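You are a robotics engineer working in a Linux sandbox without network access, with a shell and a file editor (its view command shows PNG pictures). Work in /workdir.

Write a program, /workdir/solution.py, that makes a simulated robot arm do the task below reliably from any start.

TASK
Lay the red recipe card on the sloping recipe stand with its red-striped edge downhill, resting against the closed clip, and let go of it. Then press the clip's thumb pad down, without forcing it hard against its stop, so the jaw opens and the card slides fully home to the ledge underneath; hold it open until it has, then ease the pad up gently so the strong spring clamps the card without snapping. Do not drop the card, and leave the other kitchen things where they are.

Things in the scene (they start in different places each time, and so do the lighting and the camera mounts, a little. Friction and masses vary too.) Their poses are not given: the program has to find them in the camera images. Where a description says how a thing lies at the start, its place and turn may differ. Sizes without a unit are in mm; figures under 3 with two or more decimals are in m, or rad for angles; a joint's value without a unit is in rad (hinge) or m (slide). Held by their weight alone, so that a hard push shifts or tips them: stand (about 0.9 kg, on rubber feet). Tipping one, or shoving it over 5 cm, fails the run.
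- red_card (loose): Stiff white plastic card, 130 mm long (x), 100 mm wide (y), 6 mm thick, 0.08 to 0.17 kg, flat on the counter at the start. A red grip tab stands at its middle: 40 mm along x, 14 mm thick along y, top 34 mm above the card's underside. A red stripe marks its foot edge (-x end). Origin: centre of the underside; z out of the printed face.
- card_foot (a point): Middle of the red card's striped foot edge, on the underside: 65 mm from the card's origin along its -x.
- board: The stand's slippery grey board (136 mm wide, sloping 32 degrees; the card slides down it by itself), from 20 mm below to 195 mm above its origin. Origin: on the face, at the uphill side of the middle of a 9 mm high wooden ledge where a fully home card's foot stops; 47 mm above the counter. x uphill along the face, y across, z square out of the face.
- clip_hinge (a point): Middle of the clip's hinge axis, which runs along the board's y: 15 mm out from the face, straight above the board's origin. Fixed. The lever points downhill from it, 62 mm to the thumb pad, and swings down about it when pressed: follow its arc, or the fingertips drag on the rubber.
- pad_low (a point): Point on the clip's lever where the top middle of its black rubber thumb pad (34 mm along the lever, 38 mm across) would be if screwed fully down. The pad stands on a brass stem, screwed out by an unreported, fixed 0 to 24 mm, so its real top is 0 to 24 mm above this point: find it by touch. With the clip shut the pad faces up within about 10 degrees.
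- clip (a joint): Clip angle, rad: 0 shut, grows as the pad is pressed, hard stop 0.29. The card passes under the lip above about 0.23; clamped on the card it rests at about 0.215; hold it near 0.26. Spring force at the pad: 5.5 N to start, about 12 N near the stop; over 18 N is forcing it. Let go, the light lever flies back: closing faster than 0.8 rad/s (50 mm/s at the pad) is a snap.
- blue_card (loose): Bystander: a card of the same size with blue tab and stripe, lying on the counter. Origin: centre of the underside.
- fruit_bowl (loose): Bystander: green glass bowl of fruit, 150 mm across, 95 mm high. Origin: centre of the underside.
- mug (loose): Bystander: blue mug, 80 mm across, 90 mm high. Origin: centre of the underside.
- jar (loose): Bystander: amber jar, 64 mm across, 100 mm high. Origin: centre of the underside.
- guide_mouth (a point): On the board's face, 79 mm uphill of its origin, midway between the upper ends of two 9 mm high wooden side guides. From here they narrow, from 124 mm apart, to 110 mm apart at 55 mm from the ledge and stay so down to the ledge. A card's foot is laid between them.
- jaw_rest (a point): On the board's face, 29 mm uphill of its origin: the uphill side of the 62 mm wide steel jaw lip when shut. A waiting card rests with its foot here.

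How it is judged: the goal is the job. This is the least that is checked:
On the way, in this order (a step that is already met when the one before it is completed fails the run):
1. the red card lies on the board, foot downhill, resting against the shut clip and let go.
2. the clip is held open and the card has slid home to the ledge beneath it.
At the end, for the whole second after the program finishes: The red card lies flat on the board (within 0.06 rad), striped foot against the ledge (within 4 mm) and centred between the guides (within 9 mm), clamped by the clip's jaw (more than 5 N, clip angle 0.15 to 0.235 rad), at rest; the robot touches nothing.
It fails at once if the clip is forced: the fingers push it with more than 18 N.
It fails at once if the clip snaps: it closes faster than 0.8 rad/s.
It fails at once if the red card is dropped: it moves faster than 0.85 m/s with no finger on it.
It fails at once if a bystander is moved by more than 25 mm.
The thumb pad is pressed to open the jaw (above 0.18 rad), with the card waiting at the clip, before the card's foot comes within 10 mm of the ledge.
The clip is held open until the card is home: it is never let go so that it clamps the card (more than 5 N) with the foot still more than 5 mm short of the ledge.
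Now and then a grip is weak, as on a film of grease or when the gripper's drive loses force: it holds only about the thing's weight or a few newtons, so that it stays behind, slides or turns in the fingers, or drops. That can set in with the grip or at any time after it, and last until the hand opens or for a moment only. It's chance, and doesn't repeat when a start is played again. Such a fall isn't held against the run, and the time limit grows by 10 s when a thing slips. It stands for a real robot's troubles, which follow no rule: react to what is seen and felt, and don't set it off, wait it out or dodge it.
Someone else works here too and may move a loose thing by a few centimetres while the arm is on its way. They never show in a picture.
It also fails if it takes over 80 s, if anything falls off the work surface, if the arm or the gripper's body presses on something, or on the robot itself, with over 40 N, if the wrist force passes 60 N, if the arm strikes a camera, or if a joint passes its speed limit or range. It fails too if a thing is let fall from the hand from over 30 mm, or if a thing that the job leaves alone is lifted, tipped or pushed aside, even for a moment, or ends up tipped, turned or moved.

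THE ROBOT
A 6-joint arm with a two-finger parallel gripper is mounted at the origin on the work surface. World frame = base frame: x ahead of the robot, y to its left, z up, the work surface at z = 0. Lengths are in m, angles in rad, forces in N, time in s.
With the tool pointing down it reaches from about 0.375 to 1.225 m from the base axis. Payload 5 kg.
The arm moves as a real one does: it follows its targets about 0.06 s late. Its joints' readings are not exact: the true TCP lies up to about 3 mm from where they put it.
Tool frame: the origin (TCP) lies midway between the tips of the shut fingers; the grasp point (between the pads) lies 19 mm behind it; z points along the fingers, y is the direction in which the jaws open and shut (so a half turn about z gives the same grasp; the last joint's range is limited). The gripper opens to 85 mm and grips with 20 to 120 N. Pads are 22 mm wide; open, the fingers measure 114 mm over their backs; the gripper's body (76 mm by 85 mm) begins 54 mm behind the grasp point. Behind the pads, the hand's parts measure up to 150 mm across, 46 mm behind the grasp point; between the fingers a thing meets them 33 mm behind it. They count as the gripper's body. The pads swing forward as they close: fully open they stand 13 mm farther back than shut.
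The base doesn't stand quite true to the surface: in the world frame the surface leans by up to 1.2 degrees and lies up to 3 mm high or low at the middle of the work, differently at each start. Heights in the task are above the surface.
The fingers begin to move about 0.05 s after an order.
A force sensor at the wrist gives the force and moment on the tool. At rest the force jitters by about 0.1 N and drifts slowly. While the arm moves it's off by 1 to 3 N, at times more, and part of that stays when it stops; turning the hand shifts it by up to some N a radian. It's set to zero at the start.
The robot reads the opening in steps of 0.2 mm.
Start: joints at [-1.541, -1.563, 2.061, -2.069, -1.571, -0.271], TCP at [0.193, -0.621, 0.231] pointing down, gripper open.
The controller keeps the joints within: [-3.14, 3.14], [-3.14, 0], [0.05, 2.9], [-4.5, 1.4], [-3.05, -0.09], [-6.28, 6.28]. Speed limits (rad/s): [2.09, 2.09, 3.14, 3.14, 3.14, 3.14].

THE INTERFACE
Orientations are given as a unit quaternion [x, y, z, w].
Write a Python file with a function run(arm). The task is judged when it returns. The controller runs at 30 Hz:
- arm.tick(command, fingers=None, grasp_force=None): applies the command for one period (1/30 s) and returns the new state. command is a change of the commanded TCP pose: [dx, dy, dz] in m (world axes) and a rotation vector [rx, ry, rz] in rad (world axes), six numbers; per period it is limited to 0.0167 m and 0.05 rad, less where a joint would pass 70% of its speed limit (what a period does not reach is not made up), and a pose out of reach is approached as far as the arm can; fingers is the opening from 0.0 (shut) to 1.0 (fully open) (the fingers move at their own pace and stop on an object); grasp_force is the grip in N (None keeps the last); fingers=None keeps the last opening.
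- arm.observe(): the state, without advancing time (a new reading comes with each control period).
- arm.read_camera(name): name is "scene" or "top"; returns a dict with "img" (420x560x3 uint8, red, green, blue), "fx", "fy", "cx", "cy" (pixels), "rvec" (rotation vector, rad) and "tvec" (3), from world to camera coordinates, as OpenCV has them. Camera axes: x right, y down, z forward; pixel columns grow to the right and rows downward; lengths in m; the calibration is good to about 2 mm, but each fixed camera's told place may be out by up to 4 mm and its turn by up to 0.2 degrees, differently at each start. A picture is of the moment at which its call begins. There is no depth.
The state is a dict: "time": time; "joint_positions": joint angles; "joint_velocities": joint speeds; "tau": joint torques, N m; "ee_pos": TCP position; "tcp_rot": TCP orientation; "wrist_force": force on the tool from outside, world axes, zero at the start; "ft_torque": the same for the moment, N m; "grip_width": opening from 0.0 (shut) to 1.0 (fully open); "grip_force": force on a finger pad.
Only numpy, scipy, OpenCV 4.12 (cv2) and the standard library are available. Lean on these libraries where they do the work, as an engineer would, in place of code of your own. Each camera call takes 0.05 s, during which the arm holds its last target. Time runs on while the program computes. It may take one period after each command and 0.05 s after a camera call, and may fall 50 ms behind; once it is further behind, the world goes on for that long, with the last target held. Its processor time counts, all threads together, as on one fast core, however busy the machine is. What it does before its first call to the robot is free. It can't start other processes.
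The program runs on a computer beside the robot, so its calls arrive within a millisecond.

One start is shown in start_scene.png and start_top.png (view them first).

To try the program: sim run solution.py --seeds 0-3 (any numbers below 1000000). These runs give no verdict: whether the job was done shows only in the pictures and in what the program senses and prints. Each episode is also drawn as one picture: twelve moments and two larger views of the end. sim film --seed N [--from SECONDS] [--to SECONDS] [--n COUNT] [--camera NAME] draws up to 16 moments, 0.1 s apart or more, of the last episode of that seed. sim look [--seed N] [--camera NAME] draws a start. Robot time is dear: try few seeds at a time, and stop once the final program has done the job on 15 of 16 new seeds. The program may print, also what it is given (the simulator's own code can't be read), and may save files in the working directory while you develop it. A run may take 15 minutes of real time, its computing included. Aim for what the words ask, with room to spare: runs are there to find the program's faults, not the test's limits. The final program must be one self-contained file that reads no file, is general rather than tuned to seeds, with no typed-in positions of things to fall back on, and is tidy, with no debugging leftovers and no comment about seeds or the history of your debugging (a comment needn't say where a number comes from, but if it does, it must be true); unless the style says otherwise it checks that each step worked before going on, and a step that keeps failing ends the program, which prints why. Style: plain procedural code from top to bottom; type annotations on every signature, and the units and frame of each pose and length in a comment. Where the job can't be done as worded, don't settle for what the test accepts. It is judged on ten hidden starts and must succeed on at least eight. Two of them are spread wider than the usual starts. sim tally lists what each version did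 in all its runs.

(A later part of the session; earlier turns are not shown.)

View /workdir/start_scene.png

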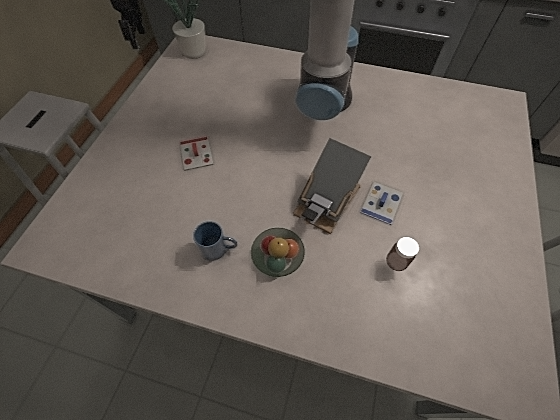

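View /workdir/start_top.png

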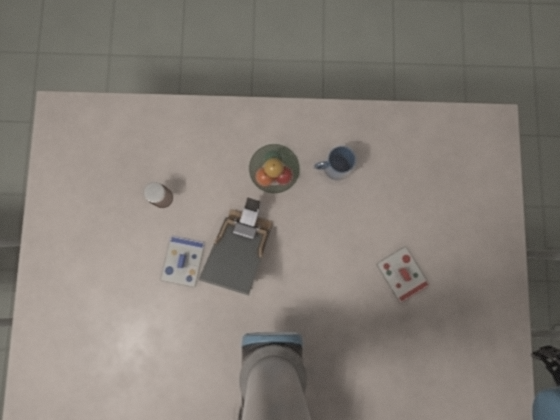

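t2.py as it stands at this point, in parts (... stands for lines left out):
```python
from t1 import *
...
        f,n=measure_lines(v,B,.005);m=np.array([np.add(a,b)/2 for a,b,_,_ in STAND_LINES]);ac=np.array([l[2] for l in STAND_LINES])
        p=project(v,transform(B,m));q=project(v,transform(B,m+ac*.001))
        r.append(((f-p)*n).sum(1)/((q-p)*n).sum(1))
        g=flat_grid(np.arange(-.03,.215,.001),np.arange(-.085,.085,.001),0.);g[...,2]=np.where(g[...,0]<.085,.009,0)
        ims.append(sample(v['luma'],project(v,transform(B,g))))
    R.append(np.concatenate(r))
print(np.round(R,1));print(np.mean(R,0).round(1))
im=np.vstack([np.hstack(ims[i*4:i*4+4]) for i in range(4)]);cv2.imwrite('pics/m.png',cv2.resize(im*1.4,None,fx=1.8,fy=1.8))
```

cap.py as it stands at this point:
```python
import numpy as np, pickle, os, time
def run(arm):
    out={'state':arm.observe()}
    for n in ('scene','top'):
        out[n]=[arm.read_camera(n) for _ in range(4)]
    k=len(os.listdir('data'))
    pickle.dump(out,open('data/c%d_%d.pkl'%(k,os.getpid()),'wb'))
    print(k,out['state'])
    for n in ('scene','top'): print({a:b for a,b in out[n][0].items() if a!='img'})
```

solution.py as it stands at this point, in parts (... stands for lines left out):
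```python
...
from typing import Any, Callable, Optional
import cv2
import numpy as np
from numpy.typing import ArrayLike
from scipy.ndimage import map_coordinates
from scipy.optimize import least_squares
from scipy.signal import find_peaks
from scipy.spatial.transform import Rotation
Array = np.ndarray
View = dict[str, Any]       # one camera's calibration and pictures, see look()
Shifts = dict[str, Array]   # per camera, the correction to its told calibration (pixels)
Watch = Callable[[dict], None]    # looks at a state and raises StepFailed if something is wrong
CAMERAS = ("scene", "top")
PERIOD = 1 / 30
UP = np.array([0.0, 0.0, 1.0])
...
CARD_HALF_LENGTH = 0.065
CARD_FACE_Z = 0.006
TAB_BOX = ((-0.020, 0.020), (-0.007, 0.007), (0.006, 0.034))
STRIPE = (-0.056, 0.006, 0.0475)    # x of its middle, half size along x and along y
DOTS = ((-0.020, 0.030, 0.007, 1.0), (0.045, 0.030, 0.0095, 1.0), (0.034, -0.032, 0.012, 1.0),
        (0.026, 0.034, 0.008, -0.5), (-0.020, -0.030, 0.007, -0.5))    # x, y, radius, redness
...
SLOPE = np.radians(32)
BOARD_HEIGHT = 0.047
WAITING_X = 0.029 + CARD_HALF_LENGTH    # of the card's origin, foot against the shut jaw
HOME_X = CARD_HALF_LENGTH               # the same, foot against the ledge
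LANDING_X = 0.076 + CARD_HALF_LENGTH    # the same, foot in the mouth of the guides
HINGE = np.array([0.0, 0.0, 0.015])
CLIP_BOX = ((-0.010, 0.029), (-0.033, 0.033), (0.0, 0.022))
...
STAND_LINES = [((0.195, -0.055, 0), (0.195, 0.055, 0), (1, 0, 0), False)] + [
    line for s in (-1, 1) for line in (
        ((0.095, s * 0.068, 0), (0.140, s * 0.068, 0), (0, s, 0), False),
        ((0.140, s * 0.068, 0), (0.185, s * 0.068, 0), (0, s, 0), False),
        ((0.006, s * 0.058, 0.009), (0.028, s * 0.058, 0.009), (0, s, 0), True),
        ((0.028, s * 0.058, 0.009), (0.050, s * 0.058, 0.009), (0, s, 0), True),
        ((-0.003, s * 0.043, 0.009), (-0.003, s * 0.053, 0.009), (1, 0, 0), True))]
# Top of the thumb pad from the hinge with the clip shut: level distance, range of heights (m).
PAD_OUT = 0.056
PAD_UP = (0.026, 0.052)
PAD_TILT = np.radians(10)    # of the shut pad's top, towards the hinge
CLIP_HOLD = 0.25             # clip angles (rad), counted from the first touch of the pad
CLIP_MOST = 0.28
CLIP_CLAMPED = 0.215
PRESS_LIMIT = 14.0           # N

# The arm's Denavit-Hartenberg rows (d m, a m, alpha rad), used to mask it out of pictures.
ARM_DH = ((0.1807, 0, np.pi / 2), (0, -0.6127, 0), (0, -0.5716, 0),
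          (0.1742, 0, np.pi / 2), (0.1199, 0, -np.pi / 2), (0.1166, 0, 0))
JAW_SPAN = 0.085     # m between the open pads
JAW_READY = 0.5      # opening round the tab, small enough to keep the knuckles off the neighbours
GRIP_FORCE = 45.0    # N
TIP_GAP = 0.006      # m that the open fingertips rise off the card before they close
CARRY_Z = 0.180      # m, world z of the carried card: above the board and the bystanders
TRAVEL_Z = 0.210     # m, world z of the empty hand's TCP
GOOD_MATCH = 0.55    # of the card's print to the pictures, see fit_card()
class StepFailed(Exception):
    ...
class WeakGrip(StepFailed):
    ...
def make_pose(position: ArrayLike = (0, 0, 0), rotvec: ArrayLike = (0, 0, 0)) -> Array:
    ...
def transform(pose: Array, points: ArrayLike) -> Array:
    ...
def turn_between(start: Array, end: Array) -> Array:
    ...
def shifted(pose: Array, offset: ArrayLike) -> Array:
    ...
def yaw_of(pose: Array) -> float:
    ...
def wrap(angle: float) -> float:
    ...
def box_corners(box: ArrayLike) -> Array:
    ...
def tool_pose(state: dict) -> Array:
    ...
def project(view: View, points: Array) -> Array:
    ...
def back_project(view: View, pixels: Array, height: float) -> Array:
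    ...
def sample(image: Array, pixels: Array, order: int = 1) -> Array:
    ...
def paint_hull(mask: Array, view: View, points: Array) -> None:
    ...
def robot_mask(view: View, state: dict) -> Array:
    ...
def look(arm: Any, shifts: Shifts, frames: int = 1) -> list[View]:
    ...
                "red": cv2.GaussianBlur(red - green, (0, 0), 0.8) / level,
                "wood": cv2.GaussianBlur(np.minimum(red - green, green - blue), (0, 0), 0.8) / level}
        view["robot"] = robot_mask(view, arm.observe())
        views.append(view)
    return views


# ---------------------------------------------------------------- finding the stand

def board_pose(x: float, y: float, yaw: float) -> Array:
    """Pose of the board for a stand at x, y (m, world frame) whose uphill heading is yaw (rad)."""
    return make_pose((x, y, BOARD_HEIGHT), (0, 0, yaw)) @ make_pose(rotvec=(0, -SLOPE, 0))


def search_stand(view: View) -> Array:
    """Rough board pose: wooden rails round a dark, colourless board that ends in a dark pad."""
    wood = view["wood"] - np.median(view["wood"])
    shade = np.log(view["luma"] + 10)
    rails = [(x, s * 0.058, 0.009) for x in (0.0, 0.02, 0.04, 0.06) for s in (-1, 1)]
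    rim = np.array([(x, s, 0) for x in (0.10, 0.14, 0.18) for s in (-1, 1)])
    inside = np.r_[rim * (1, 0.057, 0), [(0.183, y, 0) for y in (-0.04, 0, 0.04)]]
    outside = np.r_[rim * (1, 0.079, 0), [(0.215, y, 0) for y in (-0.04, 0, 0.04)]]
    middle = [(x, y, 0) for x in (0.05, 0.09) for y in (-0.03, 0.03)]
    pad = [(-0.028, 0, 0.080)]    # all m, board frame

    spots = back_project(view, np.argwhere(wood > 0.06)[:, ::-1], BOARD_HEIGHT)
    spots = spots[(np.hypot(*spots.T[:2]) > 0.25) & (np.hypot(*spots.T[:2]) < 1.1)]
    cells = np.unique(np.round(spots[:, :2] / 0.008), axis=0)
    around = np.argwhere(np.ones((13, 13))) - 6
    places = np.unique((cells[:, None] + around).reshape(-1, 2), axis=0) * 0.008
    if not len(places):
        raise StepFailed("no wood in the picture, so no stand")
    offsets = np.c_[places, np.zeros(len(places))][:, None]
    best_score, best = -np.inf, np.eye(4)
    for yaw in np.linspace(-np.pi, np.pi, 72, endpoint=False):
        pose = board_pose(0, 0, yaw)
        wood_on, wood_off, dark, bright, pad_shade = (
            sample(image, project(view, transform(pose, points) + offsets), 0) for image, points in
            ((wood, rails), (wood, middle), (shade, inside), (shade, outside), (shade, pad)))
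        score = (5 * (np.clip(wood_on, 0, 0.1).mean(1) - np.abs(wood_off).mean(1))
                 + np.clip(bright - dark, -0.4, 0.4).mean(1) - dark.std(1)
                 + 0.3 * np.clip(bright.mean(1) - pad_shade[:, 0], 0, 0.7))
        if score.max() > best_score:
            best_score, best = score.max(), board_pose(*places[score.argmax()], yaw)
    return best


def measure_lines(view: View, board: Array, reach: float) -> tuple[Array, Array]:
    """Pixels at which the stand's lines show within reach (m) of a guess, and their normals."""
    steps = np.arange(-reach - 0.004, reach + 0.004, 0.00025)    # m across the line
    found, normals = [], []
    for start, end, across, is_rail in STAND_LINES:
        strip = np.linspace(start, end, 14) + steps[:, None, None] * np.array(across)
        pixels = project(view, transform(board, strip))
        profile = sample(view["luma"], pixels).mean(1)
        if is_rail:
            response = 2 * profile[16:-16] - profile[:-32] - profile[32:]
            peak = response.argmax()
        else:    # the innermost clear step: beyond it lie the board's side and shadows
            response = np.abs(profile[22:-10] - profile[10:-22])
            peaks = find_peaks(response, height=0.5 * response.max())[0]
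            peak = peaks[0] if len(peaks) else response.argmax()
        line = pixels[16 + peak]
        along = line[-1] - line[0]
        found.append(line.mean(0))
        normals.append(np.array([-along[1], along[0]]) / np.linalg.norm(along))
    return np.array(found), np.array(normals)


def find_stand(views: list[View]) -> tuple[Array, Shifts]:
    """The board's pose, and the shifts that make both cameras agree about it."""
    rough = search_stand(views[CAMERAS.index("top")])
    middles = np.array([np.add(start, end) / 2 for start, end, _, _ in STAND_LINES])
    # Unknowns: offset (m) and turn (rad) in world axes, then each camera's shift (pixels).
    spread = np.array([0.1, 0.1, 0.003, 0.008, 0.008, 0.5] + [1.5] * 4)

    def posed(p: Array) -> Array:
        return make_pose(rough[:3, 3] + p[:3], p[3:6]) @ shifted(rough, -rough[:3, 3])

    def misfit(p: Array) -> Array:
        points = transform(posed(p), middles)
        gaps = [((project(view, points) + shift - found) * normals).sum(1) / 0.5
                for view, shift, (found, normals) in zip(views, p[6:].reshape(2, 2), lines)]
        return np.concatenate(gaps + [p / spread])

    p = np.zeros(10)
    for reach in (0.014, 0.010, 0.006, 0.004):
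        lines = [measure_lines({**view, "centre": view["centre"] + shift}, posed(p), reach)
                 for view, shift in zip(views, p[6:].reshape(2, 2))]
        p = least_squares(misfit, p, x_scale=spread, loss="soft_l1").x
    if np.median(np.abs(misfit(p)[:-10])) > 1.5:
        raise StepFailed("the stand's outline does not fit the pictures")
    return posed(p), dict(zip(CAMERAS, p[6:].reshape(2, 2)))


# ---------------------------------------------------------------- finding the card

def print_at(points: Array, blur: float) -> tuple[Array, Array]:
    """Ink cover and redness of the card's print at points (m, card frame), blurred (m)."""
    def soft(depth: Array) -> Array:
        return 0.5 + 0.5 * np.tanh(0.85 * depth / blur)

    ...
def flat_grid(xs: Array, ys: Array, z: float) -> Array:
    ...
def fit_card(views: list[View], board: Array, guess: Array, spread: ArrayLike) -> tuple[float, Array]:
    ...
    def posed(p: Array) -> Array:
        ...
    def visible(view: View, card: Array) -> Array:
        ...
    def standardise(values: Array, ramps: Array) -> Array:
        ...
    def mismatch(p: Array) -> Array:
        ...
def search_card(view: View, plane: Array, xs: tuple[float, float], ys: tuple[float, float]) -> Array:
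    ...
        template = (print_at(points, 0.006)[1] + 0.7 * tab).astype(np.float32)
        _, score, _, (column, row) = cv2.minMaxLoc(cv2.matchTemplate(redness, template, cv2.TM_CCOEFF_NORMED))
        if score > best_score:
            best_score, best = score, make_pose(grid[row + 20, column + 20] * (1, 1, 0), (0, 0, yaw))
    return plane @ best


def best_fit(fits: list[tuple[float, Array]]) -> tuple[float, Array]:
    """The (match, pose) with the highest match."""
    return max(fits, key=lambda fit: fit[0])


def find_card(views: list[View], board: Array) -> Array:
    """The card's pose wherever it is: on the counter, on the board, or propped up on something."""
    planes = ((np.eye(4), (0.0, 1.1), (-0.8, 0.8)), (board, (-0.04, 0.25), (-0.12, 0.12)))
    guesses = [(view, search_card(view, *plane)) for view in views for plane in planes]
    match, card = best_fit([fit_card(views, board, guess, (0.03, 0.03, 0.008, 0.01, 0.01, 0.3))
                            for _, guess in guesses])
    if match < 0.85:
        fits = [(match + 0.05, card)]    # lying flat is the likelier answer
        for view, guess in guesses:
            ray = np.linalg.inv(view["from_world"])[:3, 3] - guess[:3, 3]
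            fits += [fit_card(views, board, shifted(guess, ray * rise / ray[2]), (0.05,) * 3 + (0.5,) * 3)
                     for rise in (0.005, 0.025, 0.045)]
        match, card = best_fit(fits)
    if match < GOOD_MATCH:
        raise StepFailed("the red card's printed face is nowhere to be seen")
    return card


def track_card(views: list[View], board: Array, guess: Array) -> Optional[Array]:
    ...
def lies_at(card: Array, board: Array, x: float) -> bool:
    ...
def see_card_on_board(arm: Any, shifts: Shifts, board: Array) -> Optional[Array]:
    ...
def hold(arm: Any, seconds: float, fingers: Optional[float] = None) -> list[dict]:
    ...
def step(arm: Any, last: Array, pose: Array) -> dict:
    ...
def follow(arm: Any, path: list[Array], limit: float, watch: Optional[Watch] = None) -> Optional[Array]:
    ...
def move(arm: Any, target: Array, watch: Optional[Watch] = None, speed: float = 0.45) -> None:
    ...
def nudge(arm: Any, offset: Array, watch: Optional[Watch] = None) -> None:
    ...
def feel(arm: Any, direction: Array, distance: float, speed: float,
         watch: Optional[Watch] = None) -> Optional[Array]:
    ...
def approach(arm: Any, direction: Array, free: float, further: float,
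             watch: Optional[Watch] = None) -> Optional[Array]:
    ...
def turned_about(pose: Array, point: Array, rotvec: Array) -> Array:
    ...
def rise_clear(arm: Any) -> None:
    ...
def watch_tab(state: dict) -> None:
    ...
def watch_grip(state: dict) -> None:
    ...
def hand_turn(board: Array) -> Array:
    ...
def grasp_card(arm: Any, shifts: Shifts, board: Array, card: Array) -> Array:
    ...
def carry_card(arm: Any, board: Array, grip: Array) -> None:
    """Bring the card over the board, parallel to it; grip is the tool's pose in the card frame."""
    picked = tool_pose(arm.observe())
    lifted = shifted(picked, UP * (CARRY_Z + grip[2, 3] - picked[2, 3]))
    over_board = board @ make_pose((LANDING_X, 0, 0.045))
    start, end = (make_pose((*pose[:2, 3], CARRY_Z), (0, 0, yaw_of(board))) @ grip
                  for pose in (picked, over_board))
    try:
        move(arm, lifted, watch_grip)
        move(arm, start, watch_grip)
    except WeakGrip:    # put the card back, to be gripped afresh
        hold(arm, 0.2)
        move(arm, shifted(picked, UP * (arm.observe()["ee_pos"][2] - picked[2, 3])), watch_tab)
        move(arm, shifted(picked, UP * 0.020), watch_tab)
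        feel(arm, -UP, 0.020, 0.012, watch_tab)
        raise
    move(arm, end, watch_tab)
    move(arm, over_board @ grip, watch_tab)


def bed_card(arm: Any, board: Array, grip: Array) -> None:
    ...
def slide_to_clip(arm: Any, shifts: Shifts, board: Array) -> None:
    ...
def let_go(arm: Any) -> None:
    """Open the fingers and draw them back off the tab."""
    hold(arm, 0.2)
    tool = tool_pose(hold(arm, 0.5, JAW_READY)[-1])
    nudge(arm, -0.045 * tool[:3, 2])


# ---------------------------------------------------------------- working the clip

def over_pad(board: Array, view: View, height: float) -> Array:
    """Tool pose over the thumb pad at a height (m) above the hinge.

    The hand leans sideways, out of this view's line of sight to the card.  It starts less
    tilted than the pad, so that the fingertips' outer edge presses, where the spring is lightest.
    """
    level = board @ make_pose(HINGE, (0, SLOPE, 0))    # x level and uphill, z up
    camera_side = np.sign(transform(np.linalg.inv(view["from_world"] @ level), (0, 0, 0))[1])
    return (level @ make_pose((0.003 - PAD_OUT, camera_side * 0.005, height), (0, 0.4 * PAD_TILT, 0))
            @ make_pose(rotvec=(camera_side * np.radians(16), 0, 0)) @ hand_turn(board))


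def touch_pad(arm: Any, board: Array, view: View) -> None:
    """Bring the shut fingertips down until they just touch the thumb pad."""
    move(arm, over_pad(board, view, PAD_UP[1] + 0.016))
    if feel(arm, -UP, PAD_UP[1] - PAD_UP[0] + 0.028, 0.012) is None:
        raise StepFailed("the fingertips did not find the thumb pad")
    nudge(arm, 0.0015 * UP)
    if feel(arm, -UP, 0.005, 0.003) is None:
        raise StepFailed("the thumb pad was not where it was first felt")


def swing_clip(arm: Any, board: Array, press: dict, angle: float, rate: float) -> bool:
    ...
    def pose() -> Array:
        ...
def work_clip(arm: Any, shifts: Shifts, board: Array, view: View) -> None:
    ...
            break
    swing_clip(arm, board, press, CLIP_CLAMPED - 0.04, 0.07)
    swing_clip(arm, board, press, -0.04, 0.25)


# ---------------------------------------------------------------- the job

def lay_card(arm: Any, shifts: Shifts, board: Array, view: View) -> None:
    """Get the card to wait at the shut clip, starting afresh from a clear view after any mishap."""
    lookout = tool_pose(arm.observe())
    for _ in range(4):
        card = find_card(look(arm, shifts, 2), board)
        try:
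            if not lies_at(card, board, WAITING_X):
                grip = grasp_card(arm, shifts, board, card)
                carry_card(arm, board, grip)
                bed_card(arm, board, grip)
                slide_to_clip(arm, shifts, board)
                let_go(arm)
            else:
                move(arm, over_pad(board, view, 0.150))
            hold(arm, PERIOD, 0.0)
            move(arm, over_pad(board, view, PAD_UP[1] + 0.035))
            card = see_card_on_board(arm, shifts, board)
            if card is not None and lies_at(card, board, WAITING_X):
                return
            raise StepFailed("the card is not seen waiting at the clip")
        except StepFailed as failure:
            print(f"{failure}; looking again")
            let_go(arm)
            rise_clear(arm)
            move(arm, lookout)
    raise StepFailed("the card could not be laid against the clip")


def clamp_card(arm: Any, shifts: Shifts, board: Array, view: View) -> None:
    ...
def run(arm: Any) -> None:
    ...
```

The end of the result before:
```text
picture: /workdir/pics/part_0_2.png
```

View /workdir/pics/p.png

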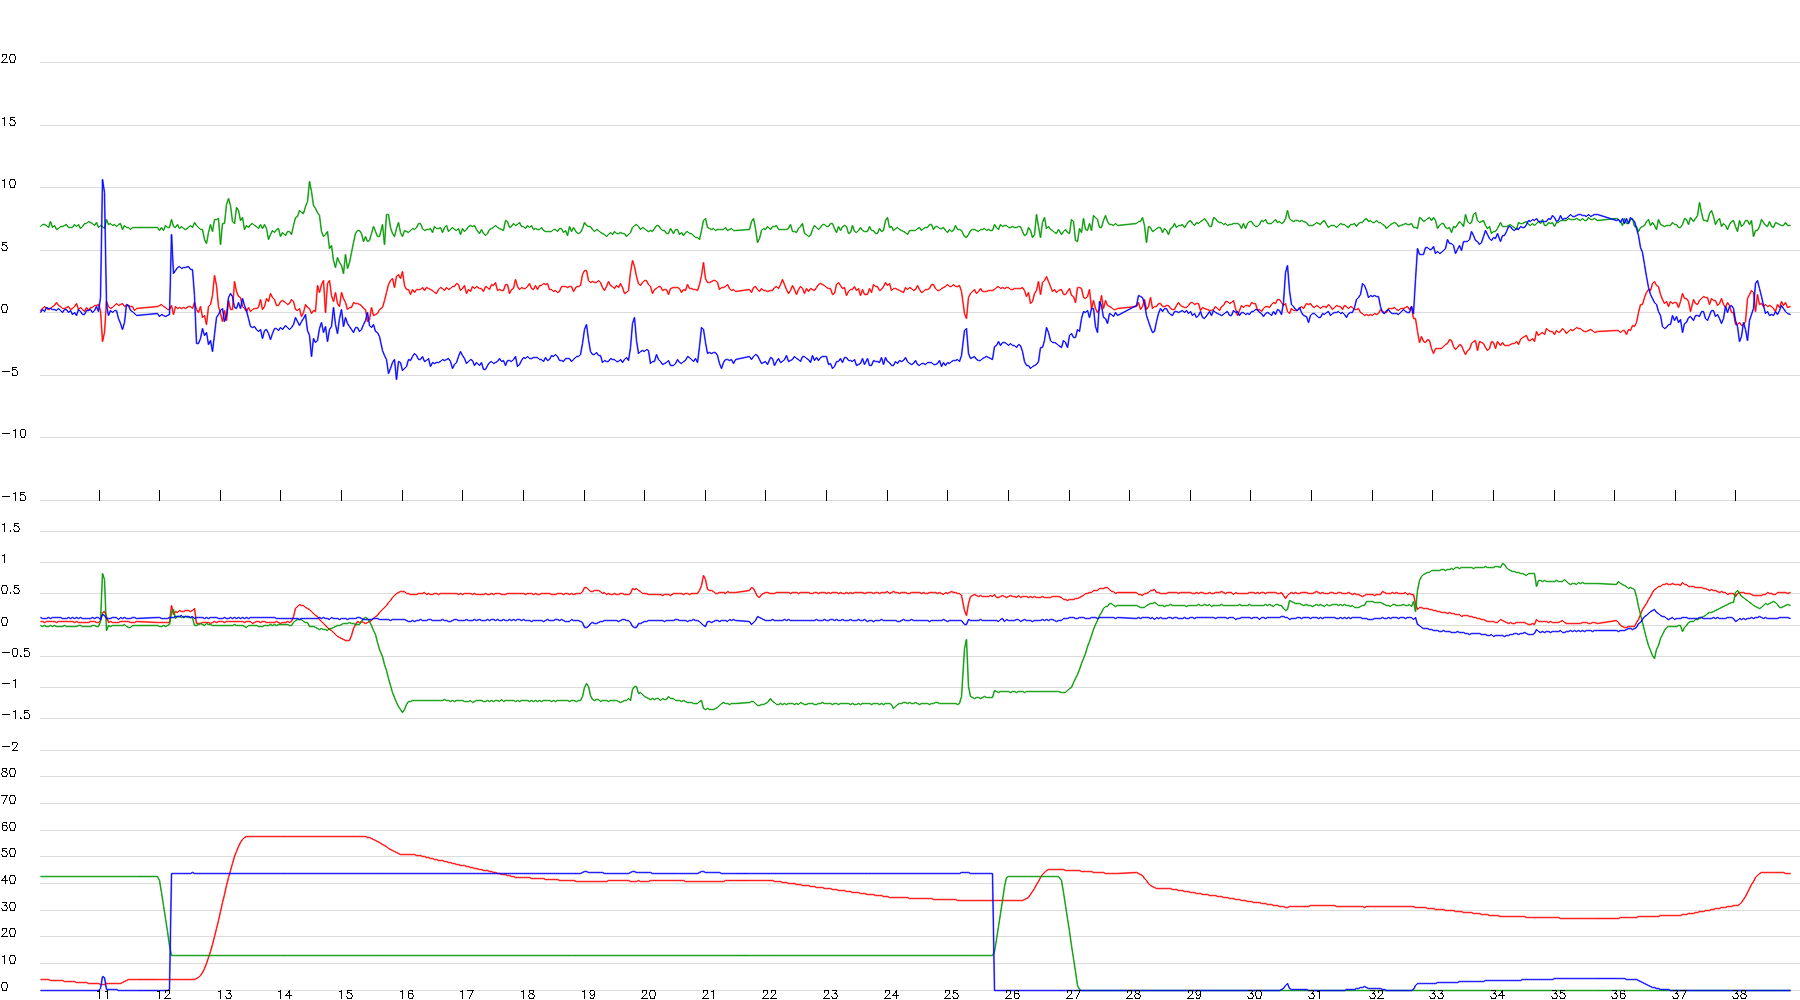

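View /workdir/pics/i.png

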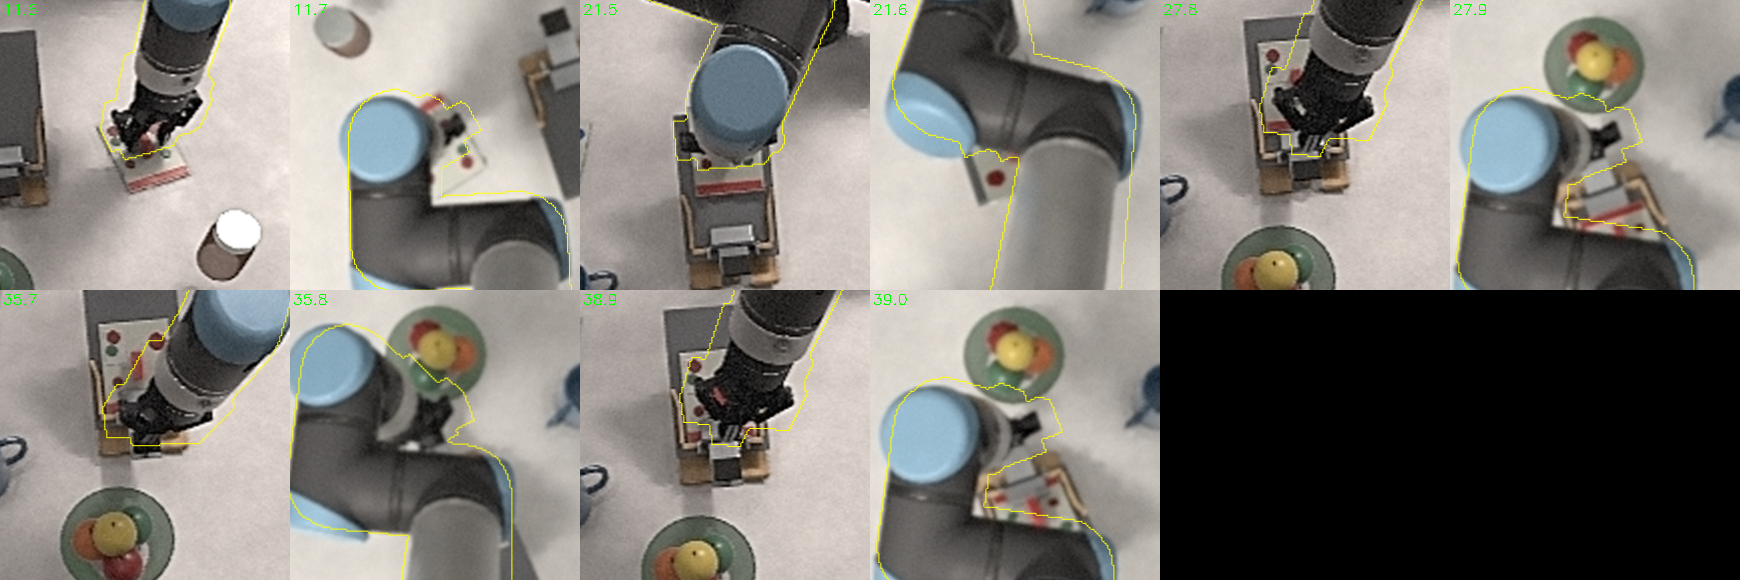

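```bash
cd /workdir; python3 - <<'E'
s=open('solution.py').read()
def rep(a,b):
    global s
    assert s.count(a)==1,a
    s=s.replace(a,b)
rep("CLIP_HOLD = 0.25 ","CLIP_HOLD = 0.26 ");rep("CLIP_MOST = 0.28","CLIP_MOST = 0.29")
rep('''        move(arm, shifted(picked, UP * 0.020), watch_tab)
        feel(arm, -UP, 0.020, 0.012, watch_tab)
''','''        move(arm, shifted(picked, UP * 0.025), watch_tab)
''')
rep('''# ---------------------------------------------------------------- working the clip
''','''def back_away(arm: Any) -> None:
    """After a mishap, put down the card if it is still held and swing the hand out of the pictures."""
    state = hold(arm, 0.3)[-1]
    if 0.008 < state["grip_width"] * JAW_SPAN < 0.030:
        feel(arm, -UP, CARRY_Z + 0.02, 0.015)
    let_go(arm)
    rise_clear(arm)
    move(arm, make_pose(rotvec=-0.45 * UP) @ tool_pose(arm.observe()))


# ---------------------------------------------------------------- working the clip
''')
rep('''def over_pad(board: Array, view: View, height: float) -> Array:
    """Tool pose over the thumb pad at a height (m) above the hinge.
''','''def over_pad(board: Array, view: View, height: float, aside: float = 0.0) -> Array:
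    """Tool pose at a height (m) above the hinge, over the thumb pad or a distance (m) aside of it.
''')
rep("camera_side * 0.005, height)","camera_side * (0.005 - aside), height)")
rep('''    move(arm, over_pad(board, view, PAD_UP[1] + 0.016))
    if feel(arm, -UP, PAD_UP[1] - PAD_UP[0] + 0.028, 0.012) is None:''','''    move(arm, over_pad(board, view, PAD_UP[1] + 0.022))
    if feel(arm, -UP, PAD_UP[1] - PAD_UP[0] + 0.034, 0.014) is None:''')
i=s.index("def lay_card(");j=s.index("def run(")
s=s[:i]+'''def card_shows_at(arm: Any, shifts: Shifts, board: Array, view: View, x: float) -> bool:
    """Shut the hand, take it out of the view, and see whether the card lies at x (m, board frame)."""
    hold(arm, PERIOD, 0.0)
    move(arm, over_pad(board, view, PAD_UP[1] + 0.060, 0.060))
    card = see_card_on_board(arm, shifts, board)
    return card is not None and lies_at(card, board, x)


def lay_card(arm: Any, shifts: Shifts, board: Array, view: View) -> None:
    """Get the card to wait at the shut clip, starting afresh after any mishap."""
    lookout = tool_pose(arm.observe())
    for _ in range(4):
        try:
            card = find_card(look(arm, shifts, 2), board)
        except StepFailed:
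            move(arm, lookout)
            card = find_card(look(arm, shifts, 2), board)
        try:
            if lies_at(card, board, WAITING_X):
                move(arm, over_pad(board, view, TRAVEL_Z - BOARD_HEIGHT, 0.060))
            else:
                grip = grasp_card(arm, shifts, board, card)
                carry_card(arm, board, grip)
                bed_card(arm, board, grip)
                slide_to_clip(arm, shifts, board)
                let_go(arm)
            if card_shows_at(arm, shifts, board, view, WAITING_X):
                return
            raise StepFailed("the card is not seen waiting at the clip")
        except StepFailed as failure:
            print(f"{failure}; looking again")
            back_away(arm)
    raise StepFailed("the card could not be laid against the clip")


def clamp_card(arm: Any, shifts: Shifts, board: Array, view: View) -> None:
    """Work the clip until the card is home under it, and leave the hand clear."""
    for _ in range(2):
        try:
            work_clip(arm, shifts, board, view)
        except StepFailed as failure:
            print(failure)
        nudge(arm, 0.020 * UP)
        if card_shows_at(arm, shifts, board, view, HOME_X):
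            return
        print("the card is not seen at the ledge")
    raise StepFailed("the card did not slide home")


'''+s[j:]
open('solution.py','w').write(s)
E
mkdir -p st; sed -e "s|k=len.*|k=0|; s|'data/c%d_%d.pkl'%(k,os.getpid())|'st/%.5f.pkl'%out['scene'][0]['tvec'][0]|; s|range(4)|range(2)|; /print/d" cap.py > cap2.py; sim run cap2.py --seeds 100-131 | tail -1
cat > t4.py <<'E'
import pickle,glob,time
import solution as so
from solution import *
cv2.setNumThreads(1)
class A:
    def __init__(s,f): s.d=pickle.load(open(f,'rb'));s.i=0
    def observe(s): return s.d['state']
    def read_camera(s,n): s.i+=1;return s.d[n][s.i%2]
M=[];bf=so.best_fit
so.best_fit=lambda f:(M.append(bf(f)[0]),bf(f))[1]
ims=[]
for f in sorted(glob.glob('st/*')):
    a=A(f);M.clear()
    try:
        B,sh=find_stand(look(a,{},2));V=look(a,sh,2);c=find_card(V,B)
    except StepFailed as e: print(f,e);continue
    print(f,(B[:3,3]*1e3).round(),np.degrees(wrap(yaw_of(B)+np.pi)).round(),np.round(list(sh.values()),1).ravel(),(c[:3,3]*1e3).round(),c[:2,2].round(2),np.round(M,2))
    im=a.d['top'][0]['img'][...,::-1].copy();v=V[1]
    for p,q,_,_ in STAND_LINES: cv2.polylines(im,[(project(v,transform(B,[p,q]))*16).astype('i4')],0,(0,255,0),1,16,4)
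    cv2.polylines(im,[(project(v,transform(c,[(-.065,.05,0),(.065,.05,0),(.065,-.05,0),(-.065,-.05,0)]))*16).astype('i4')],0,(0,255,255),1,16,4)
    ims.append(im[110:340,90:470])
ims+=[ims[0]*0]*(-len(ims)%5);cv2.imwrite('pics/m.png',np.vstack([np.hstack(ims[i:i+5]) for i in range(0,len(ims),5)]))
E
OMP_NUM_THREADS=1 python3 t4.py
```

View /workdir/pics/m.png

```text
32 run
st/0.08446.pkl [589.  65.  46.] -14.0 [0.3 1.5 0.8 0.8] [ 535. -191.    0.] [-0.  0.] [0.91]
st/0.09597.pkl [636.  49.  47.] -13.0 [-0.1 -1.3 -0.5 -0.7] [573. 392.   1.] [ 0.   -0.02] [0.91]
st/0.10269.pkl [507.  94.  48.] -18.0 [1.2 0.4 1.2 0.6] [ 536. -422.    7.] [-0. -0.] [0.94]
st/0.10745.pkl [554.   3.  48.] -8.0 [-0.5 -1.  -0.4 -0.5] [541. 192.   3.] [-0. -0.] [0.95]
st/0.12709.pkl [504. 114.  48.] 16.0 [-0.3 -0.3 -0.2 -0.2] [ 522. -368.    1.] [-0.01  0.  ] [0.91]
st/0.12804.pkl [547.  21.  47.] 13.0 [-1.7  0.1 -0.8  0.7] [490. 369.  -2.] [-0.    0.01] [0.92]
st/0.13287.pkl [521.  32.  46.] 15.0 [-2.   0.5 -1.8 -0.1] [ 517. -370.    2.] [-0.01 -0.  ] [0.91]
st/0.13305.pkl [534. -19.  46.] -0.0 [-0.2  3.2  0.1  0.3] [ 365. -392.    1.] [-0.02 -0.01] [0.92]
st/0.13490.pkl [618. 100.  48.] 18.0 [-0.1  0.3 -0.1  0.2] [490. 376.   5.] [-0. -0.] [0.92]
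st/0.14168.pkl [ 561. -127.   46.] 8.0 [1.3 0.2 1.4 0.3] [ 521. -340.    2.] [0. 0.] [0.93]
st/0.14231.pkl [540. -94.  47.] 16.0 [-1.2  1.2 -0.7  0.2] [602. 195.   5.] [-0.  0.] [0.92]
st/0.14623.pkl [652. -28.  46.] 6.0 [0.5 0.  0.5 0.5] [ 461. -317.    6.] [0.01 0.01] [0.92]
st/0.14999.pkl [546. -24.  48.] -3.0 [-0.4 -0.5 -0.5 -0.8] [ 456. -298.    2.] [-0.   -0.01] [0.92]
st/0.15165.pkl [505. -77.  46.] -5.0 [-0.7 -0.7 -0.7 -0.1] [406. 281.   6.] [-0. -0.] [0.95]
st/0.15329.pkl [493.  63.  47.] -1.0 [-0.1  0.1  0.3 -0.1] [ 606. -261.   -1.] [-0.03 -0.01] [0.87]
st/0.15732.pkl [597. 116.  49.] 10.0 [ 1.2 -0.6  0.9 -1. ] [ 536. -232.    2.] [0. 0.] [0.93]
st/0.16074.pkl [653.   7.  44.] 9.0 [0.5 0.1 0.7 0.2] [540. 299.  -4.] [0. 0.] [0.93]
st/0.16132.pkl [525.  44.  48.] -15.0 [-0.5  0.9  0.1  0.7] [ 538. -229.    1.] [ 0.01 -0.01] [0.92]
st/0.16390.pkl [517.   8.  47.] 4.0 [-0.1 -0.7 -0.1 -1.3] [531. 349.   7.] [-0. -0.] [0.9]
st/0.17003.pkl [572. -80.  47.] -4.0 [ 0.7  0.6  0.7 -0.3] [ 489. -419.    1.] [ 0.01 -0.01] [0.93]
st/0.17200.pkl [ 626. -117.   47.] 3.0 [-0.2  0.7  0.2  0. ] [610. 285.  -1.] [-0.01  0.01] [0.93]
st/0.17233.pkl [645. -16.  47.] -13.0 [-0.5  0.7 -0.3  0.2] [514. 334.   2.] [-0.   -0.01] [0.93]
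st/0.17369.pkl [1019. -469.   46.] -1.0 [0.5 7.1 1.6 1.1] [ 488. -333.   36.] [-0.   -0.04] [0.84 0.89]
st/0.17473.pkl [627. 122.  48.] 19.0 [0.9 0.1 1.3 0.1] [ 399. -447.    9.] [0.   0.02] [0.92]
st/0.17897.pkl [602.  66.  48.] 0.0 [-1.3 -4.1 -0.8  0. ] [518. 328.   3.] [-0. -0.] [0.93]
st/0.18435.pkl [628. -83.  47.] 4.0 [1.5 1.2 1.2 0.3] [393. 281.   6.] [0. 0.] [0.92]
st/0.18676.pkl [495.  14.  46.] -7.0 [ 1.6  0.2  1.5 -0. ] [ 391. -330.    6.] [-0.01  0.01] [0.92]
st/0.18931.pkl [544. -92.  49.] -6.0 [ 1.  -0.4  0.4 -0.6] [494. 264.   4.] [-0.01  0.  ] [0.94]
st/0.19070.pkl [541.  40.  48.] 6.0 [ 0.8  0.1  1.  -0.2] [ 551. -375.    5.] [-0.    0.01] [0.83 0.88]
st/0.19971.pkl [603. 111.  47.] -14.0 [-1.7 -0.4 -1.2 -0.4] [ 468. -318.   -1.] [-0.01 -0.01] [0.92]
st/0.20152.pkl [512.  78.  47.] -11.0 [-0.8  0.3 -0.6 -0.4] [504. 309.   5.] [-0.01  0.  ] [0.93]
st/0.20691.pkl [607. -29.  46.] -20.0 [-1.5  0.2 -0.5  0.4] [ 469. -291.    3.] [-0.  0.] [0.91]
```

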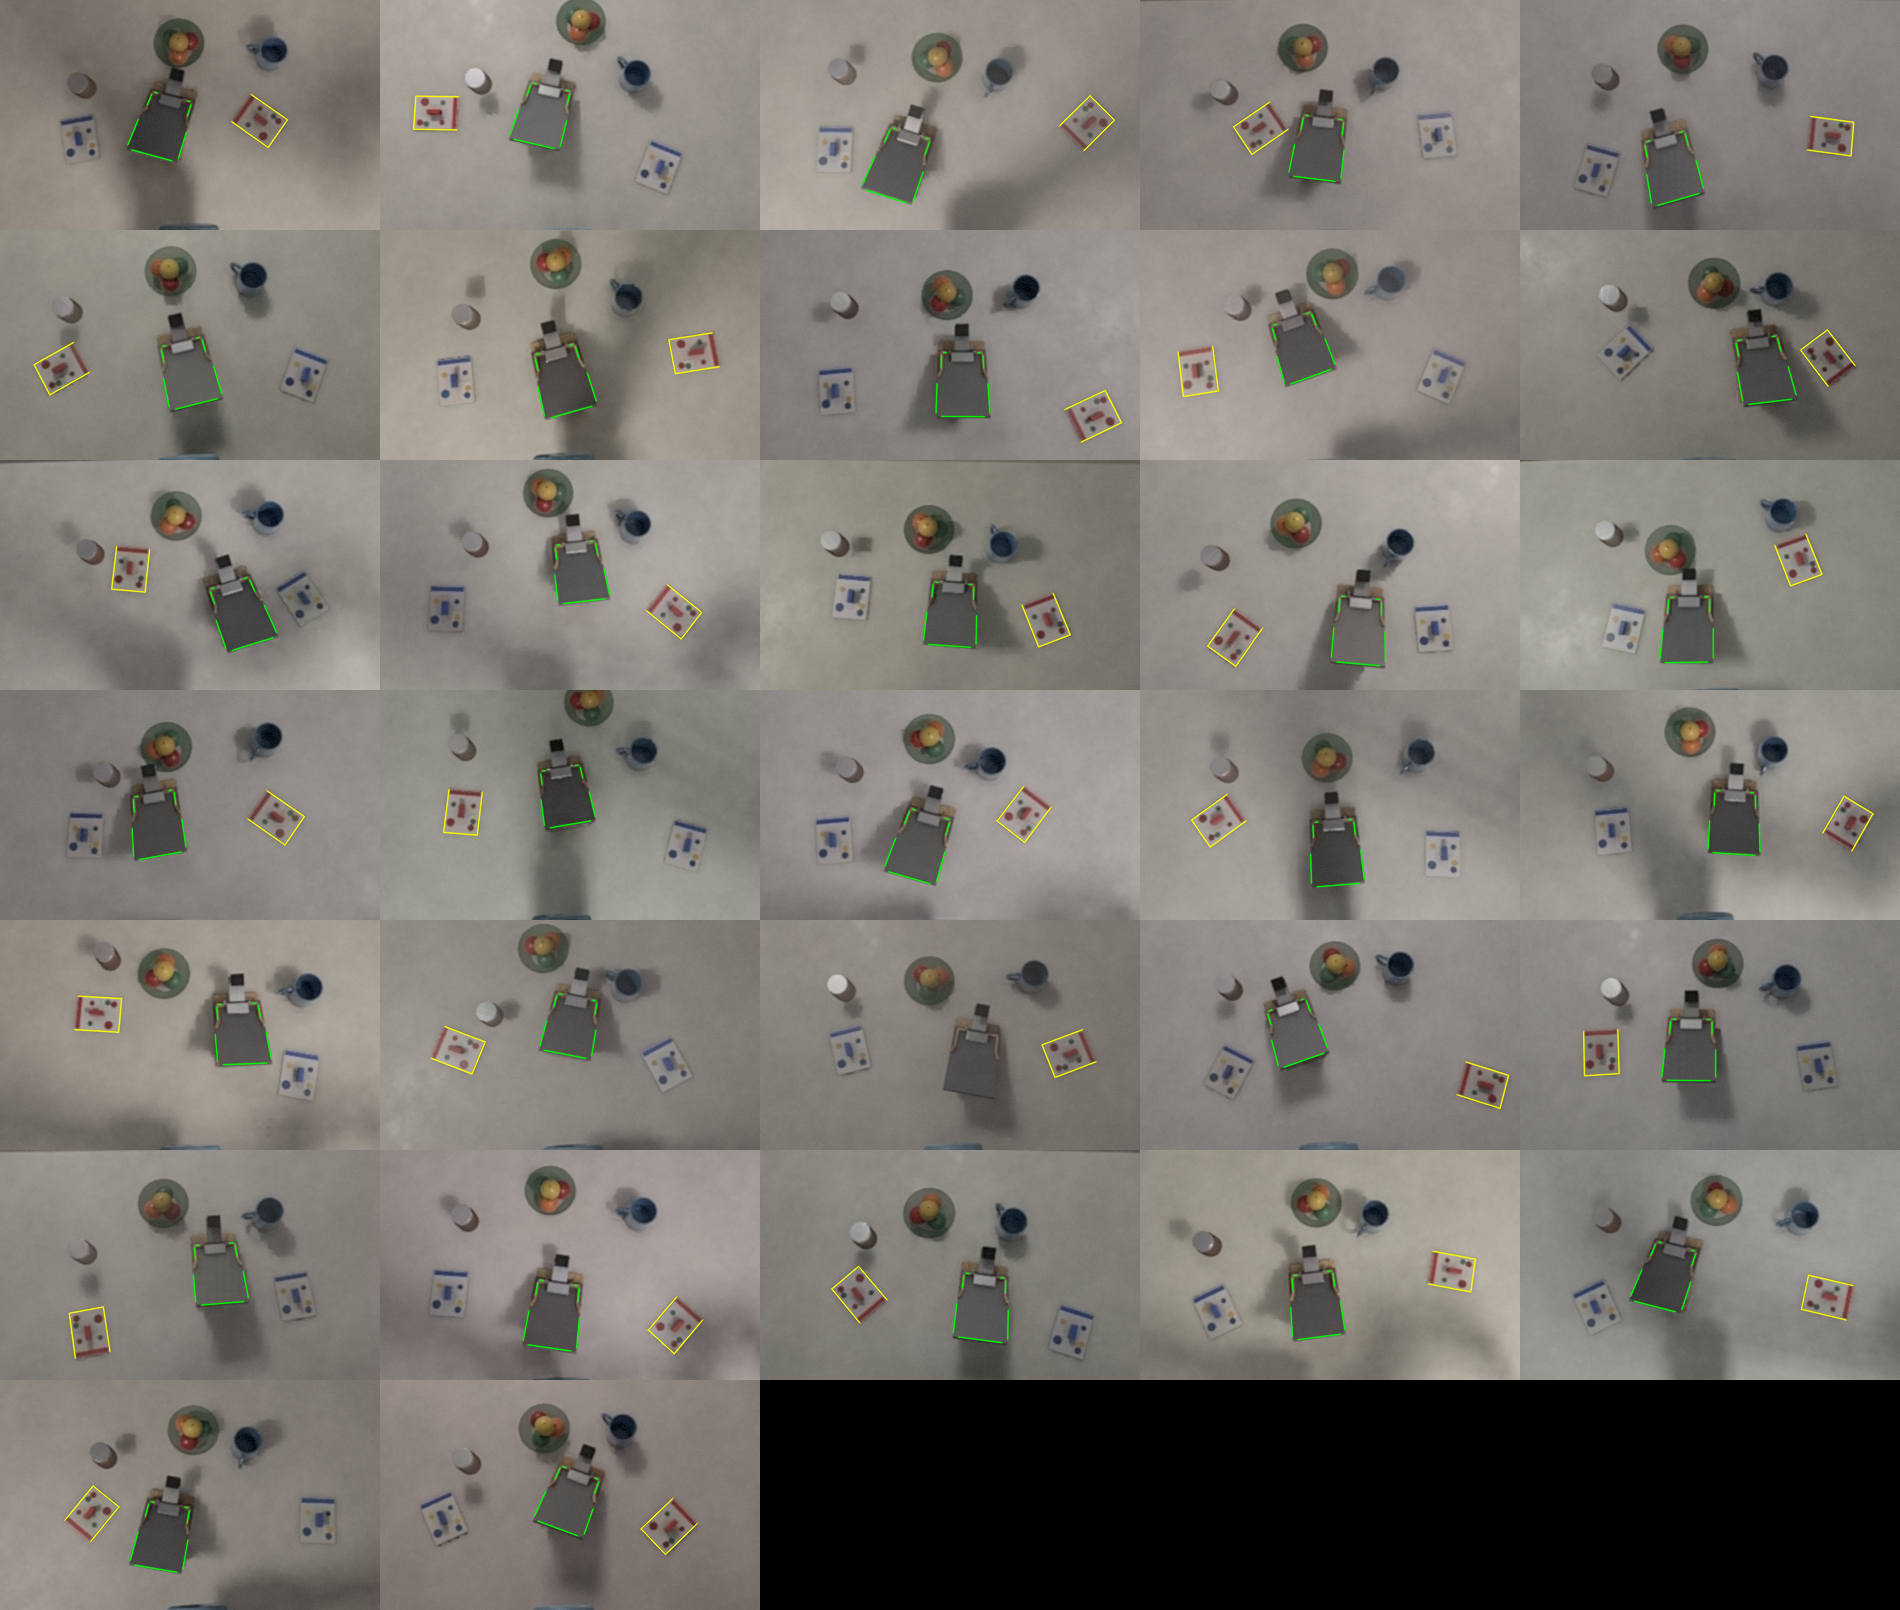

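```bash
cd /workdir; python3 - <<'E'
s=open('solution.py').read()
def rep(a,b):
    global s
    assert s.count(a)==1,a
    s=s.replace(a,b)
i=s.index("def search_stand(");j=s.index("def measure_lines(")
s=s[:i]+'''def stand_likeness(view: View, board: Array, offsets: Array) -> Array:
    """How much the view looks like the stand, for a board pose moved by each offset (m, world axes).

    It asks for two wooden rails on a plain dark board that ends in a darker pad.
    """
    def seen(channel: str, points: ArrayLike) -> Array:    # points in m, board frame
        return sample(view[channel], project(view, transform(board, points) + offsets[:, None]), 0)

    middle = seen("wood", [(x, y, 0) for x in (0.05, 0.09) for y in (-0.03, 0.03)]).mean(1)
    rails = np.minimum(*(seen("wood", [(x, y, 0.009) for x in (0.0, 0.02, 0.04, 0.06)]).mean(1)
                         for y in (-0.058, 0.058)))
    rim = np.array([(x, s, 0) for x in (0.10, 0.14, 0.18) for s in (-1, 1)])
    inside = np.log(10 + seen("luma", np.r_[rim * (1, 0.055, 0), [(0.180, y, 0) for y in (-0.04, 0, 0.04)]]))
    outside = np.log(10 + seen("luma", np.r_[rim * (1, 0.081, 0), [(0.215, y, 0) for y in (-0.04, 0, 0.04)]]))
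    pad = np.log(10 + seen("luma", [(-0.028, 0, 0.080)]))[:, 0]
    return (8 * np.minimum(rails - middle, 0.08) + np.clip(outside - inside, -0.3, 0.3).mean(1)
            - 2 * inside.std(1) + 0.5 * np.clip(inside.mean(1) - pad, -0.5, 0.5))


def search_stand(views: list[View]) -> Array:
    """Rough board pose, from trying every heading round the wood-coloured spots within reach."""
    top = views[CAMERAS.index("top")]
    spots = back_project(top, np.argwhere(top["wood"] > np.median(top["wood"]) + 0.04)[:, ::-1], BOARD_HEIGHT)
    spots = spots[np.abs(np.hypot(*spots.T[:2]) - 0.7) < 0.4]
    if not len(spots):
        raise StepFailed("no wood in the picture, so no stand")
    cells = np.unique(np.round(spots[:, :2] / 0.008), axis=0)
    around = np.argwhere(np.ones((13, 13))) - 6
    places = np.unique((cells[:, None] + around).reshape(-1, 2), axis=0) * 0.008
    offsets = np.c_[places, np.zeros(len(places))]
    fits = []
    for yaw in np.linspace(-np.pi, np.pi, 72, endpoint=False):
        pose = board_pose(0, 0, yaw)
        likeness = stand_likeness(top, pose, offsets)
        best = np.argsort(likeness)[-40:]
        both = likeness[best] + stand_likeness(views[CAMERAS.index("scene")], pose, offsets[best])
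        fits.append((both.max(), shifted(pose, offsets[best[both.argmax()]])))
    return best_fit(fits)[1]


'''+s[j:]
rep('search_stand(views[CAMERAS.index("top")])','search_stand(views)')
rep("        return np.concatenate(gaps + [p / spread])","        # Spread over many small terms, the prior escapes the robust loss.\n        return np.concatenate(gaps + [p / spread / 3] * 9)")
i=s.index("    p = np.zeros(10)\n");j=s.index("# ---------------------------------------------------------------- finding the card")
s=s[:i]+'''    def corrected(p: Array) -> list[View]:
        return [{**view, "centre": view["centre"] + shift} for view, shift in zip(views, p[6:].reshape(2, 2))]

    p = np.zeros(10)
    for reach in (0.014, 0.010, 0.006, 0.004):
        lines = [measure_lines(view, posed(p), reach) for view in corrected(p)]
        p = least_squares(misfit, p, x_scale=spread, loss="soft_l1").x
    if min(stand_likeness(view, posed(p), np.zeros((1, 3)))[0] for view in corrected(p)) < 0.3:
        raise StepFailed("nothing in the pictures looks like the stand")
    return posed(p), dict(zip(CAMERAS, p[6:].reshape(2, 2)))


'''+s[j:]
i=s.index("def best_fit(");j=s.index("def find_card(")
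bf=s[i:j];s=s[:i]+s[j:]
rep("# ---------------------------------------------------------------- finding the stand\n",bf+"# ---------------------------------------------------------------- finding the stand\n")
rep("PAD_UP = (0.026, 0.052)","PAD_UP = (0.029, 0.053)")
rep('''    camera_side = np.sign(transform(np.linalg.inv(view["from_world"] @ level), (0, 0, 0))[1])
''','''    camera = np.linalg.inv(view["from_world"] @ level)[:3, 3]    # m, level frame
    camera_side = np.copysign(1, camera[1])
    lean = np.clip(0.30 - 0.6 * np.arctan2(abs(camera[1]), -camera[0]), 0.08, 0.28)
''')
rep("camera_side * np.radians(16)","camera_side * lean")
open('solution.py','w').write(s)
t=open('t4.py').read()
t=t.replace("ims=[]\n","ims=[]\nsl=so.stand_likeness\nso.stand_likeness=lambda v,b,o:(M.append(sl(v,b,o)[0]) if len(o)==1 else 0,sl(v,b,o))[1]\n",1).replace("glob.glob('st/*')","glob.glob('st/*')+glob.glob('data/s?.pkl')").replace("a=A(f);","a=A(f);t=time.time();").replace("np.round(M,2))","np.round(M,2),round(time.time()-t,1))")
open('t4.py','w').write(t)
E
OMP_NUM_THREADS=1 python3 t4.py
```

```text
data/s0.pkl [562. -78.  48.] -19.0 [-0.1 -1.5 -0.2 -1.5] [437. 250.   8.] [-0. -0.] [2.13 1.   1.09 0.91] 1.9
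data/s1.pkl [569.  -8.  46.] 19.0 [-1.1  0.9 -1.   0.5] [467. 193.   3.] [0.01 0.  ] [2.21 1.07 1.13 0.88] 1.8
data/s2.pkl [564. -49.  47.] -15.0 [ 0.6  0.4  0.5 -0.8] [536. 363.  10.] [-0.  0.] [2.25 1.12 1.11 0.93] 1.1
data/s3.pkl [544. -86.  46.] 3.0 [0.2 0.7 0.5 0.2] [527. 236.   1.] [-0.01  0.  ] [1.95 1.   0.92 0.92] 1.1
data/s4.pkl [622. -21.  47.] -17.0 [-0.2 -0.4  0.3 -0. ] [433. 416.   7.] [0.01 0.  ] [2.02 0.9  1.09 0.93] 1.1
data/s5.pkl [543.  60.  48.] -8.0 [-0.5  0.4 -0.2  0.1] [ 350. -342.   -3.] [-0.   -0.03] [2.29 1.15 1.12 0.92] 1.1
data/s6.pkl [610.  61.  47.] -5.0 [ 0.1 -0.1  0.4  0.4] [ 610. -186.    1.] [-0.06 -0.01] [1.96 0.91 0.97 0.89] 1.6
data/s7.pkl [603. -60.  47.] -11.0 [ 0.4 -0.4  0.6 -0.1] [421. 191.   2.] [-0.01 -0.01] [2.02 1.11 0.91 0.92] 1.3
st/0.08446.pkl [589.  65.  46.] -14.0 [0.3 1.3 0.7 1. ] [ 536. -192.   -0.] [-0.  0.] [2.04 1.01 1.04 0.91] 1.0
st/0.09597.pkl [636.  49.  47.] -13.0 [-0.1 -1.2 -0.5 -0.8] [573. 392.   1.] [ 0.   -0.02] [2.03 1.07 0.95 0.92] 2.1
st/0.10269.pkl [507.  94.  48.] -18.0 [1.2 0.4 1.1 0.6] [ 536. -422.    7.] [-0. -0.] [2.19 1.15 1.05 0.94] 1.1
st/0.10745.pkl [554.   3.  48.] -8.0 [-0.5 -0.9 -0.5 -0.6] [541. 191.   3.] [-0. -0.] [2.05 0.99 1.04 0.95] 1.0
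st/0.12709.pkl [504. 114.  48.] 16.0 [-0.3 -0.3 -0.2 -0.2] [ 522. -368.    1.] [-0.01  0.  ] [2.06 1.07 0.97 0.91] 1.4
st/0.12804.pkl [547.  21.  47.] 13.0 [-1.5  0.1 -0.9  0.7] [491. 369.  -2.] [0.   0.01] [1.78 0.93 0.9  0.92] 3.4
st/0.13287.pkl [521.  32.  46.] 15.0 [-2.   0.5 -1.8 -0. ] [ 517. -370.    2.] [-0.01 -0.  ] [1.79 0.93 0.95 0.91] 1.0
st/0.13305.pkl [538. -19.  44.] -0.0 [-0.   2.   0.2  1.1] [ 367. -393.   -3.] [-0.02 -0.01] [2.14 1.08 1.04 0.92] 2.3
st/0.13490.pkl [618. 100.  48.] 18.0 [-0.1  0.3 -0.1  0.2] [490. 376.   5.] [-0. -0.] [2.15 1.14 0.99 0.92] 1.0
st/0.14168.pkl [ 561. -127.   46.] 8.0 [1.3 0.2 1.3 0.3] [ 521. -340.    2.] [-0.  0.] [2.09 1.08 1.   0.93] 1.8
st/0.14231.pkl [540. -94.  47.] 16.0 [-1.1  1.1 -0.8  0.3] [603. 195.   5.] [-0.01  0.  ] [2.25 1.13 1.13 0.92] 1.1
st/0.14623.pkl [652. -28.  46.] 6.0 [0.5 0.  0.5 0.5] [ 461. -317.    6.] [0.01 0.01] [2.27 1.13 1.13 0.92] 1.0
st/0.14999.pkl [546. -24.  48.] -3.0 [-0.4 -0.6 -0.5 -0.7] [ 456. -298.    2.] [-0.   -0.01] [2.07 1.01 1.06 0.92] 1.0
st/0.15165.pkl [505. -77.  46.] -5.0 [-0.7 -0.6 -0.7 -0.1] [406. 281.   6.] [-0. -0.] [1.62 0.72 0.9  0.95] 1.1
st/0.15329.pkl [493.  63.  47.] -1.0 [-0.1  0.1  0.3 -0.2] [ 606. -261.   -1.] [-0.03 -0.01] [2.2  1.09 1.07 0.87] 2.2
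st/0.15732.pkl [597. 116.  49.] 10.0 [ 1.2 -0.6  0.9 -0.9] [ 536. -232.    1.] [0. 0.] [2.26 1.14 1.13 0.93] 1.6
st/0.16074.pkl [653.   7.  44.] 9.0 [0.6 0.3 0.7 0.3] [540. 298.  -3.] [0. 0.] [2.25 1.12 1.13 0.93] 1.2
st/0.16132.pkl [525.  44.  48.] -15.0 [-0.5  0.9  0.1  0.7] [ 538. -229.    1.] [ 0.01 -0.01] [2.11 0.95 1.12 0.92] 1.1
st/0.16390.pkl [517.   8.  47.] 4.0 [-0.  -0.8 -0.1 -1.1] [532. 349.   7.] [-0. -0.] [1.89 0.89 0.97 0.9 ] 1.5
st/0.17003.pkl [572. -80.  47.] -4.0 [ 0.7  0.6  0.7 -0.3] [ 489. -419.    0.] [ 0.01 -0.01] [2.15 1.01 1.13 0.93] 1.8
st/0.17200.pkl [ 626. -117.   47.] 3.0 [-0.2  0.7  0.2  0.1] [610. 285.  -1.] [-0.01  0.01] [2.21 1.1  1.1  0.93] 2.0
st/0.17233.pkl [645. -16.  47.] -13.0 [-0.5  0.6 -0.3  0.2] [514. 334.   2.] [-0.   -0.01] [2.23 1.15 1.06 0.93] 1.5
st/0.17369.pkl [546. -71.  46.] -12.0 [0.1 0.6 0.7 1. ] [ 489. -344.    0.] [-0.  0.] [2.09 1.08 0.95 0.93] 2.7
st/0.17473.pkl [627. 121.  48.] 19.0 [1.  0.1 1.3 0.1] [ 399. -447.    9.] [0.   0.02] [2.01 1.07 0.96 0.92] 2.4
st/0.17897.pkl [600.  65.  49.] 0.0 [-1.2 -3.2 -1.1 -0.8] [516. 327.   4.] [-0.  0.] [1.91 1.05 0.98 0.93] 1.7
st/0.18435.pkl [628. -83.  47.] 4.0 [1.4 1.2 1.3 0.4] [393. 281.   6.] [0. 0.] [1.93 1.06 0.95 0.92] 1.0
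st/0.18676.pkl [494.  14.  46.] -7.0 [ 1.6  0.3  1.5 -0.1] [ 391. -331.    6.] [-0.01  0.01] [2.03 0.99 1.08 0.92] 1.1
st/0.18931.pkl [544. -92.  49.] -6.0 [ 0.9 -0.4  0.4 -0.6] [494. 265.   4.] [-0.01  0.  ] [2.02 1.06 0.97 0.94] 1.1
st/0.19070.pkl [541.  40.  48.] 6.0 [ 0.9  0.1  1.  -0.3] [ 551. -375.    5.] [-0.    0.01] [2.22 1.06 1.16 0.83 0.88] 3.4
st/0.19971.pkl [603. 110.  48.] -14.0 [-1.6 -0.4 -1.3 -0.3] [ 468. -319.   -1.] [-0.01 -0.01] [2.01 0.94 1.03 0.92] 1.1
st/0.20152.pkl [512.  78.  47.] -11.0 [-0.7  0.3 -0.6 -0.4] [504. 309.   5.] [-0.01  0.  ] [2.26 1.13 1.12 0.92] 1.0
st/0.20691.pkl [607. -29.  46.] -20.0 [-1.3  0.2 -0.7  0.5] [ 470. -292.    3.] [-0.01  0.  ] [1.96 0.99 0.94 0.91] 1.3
```

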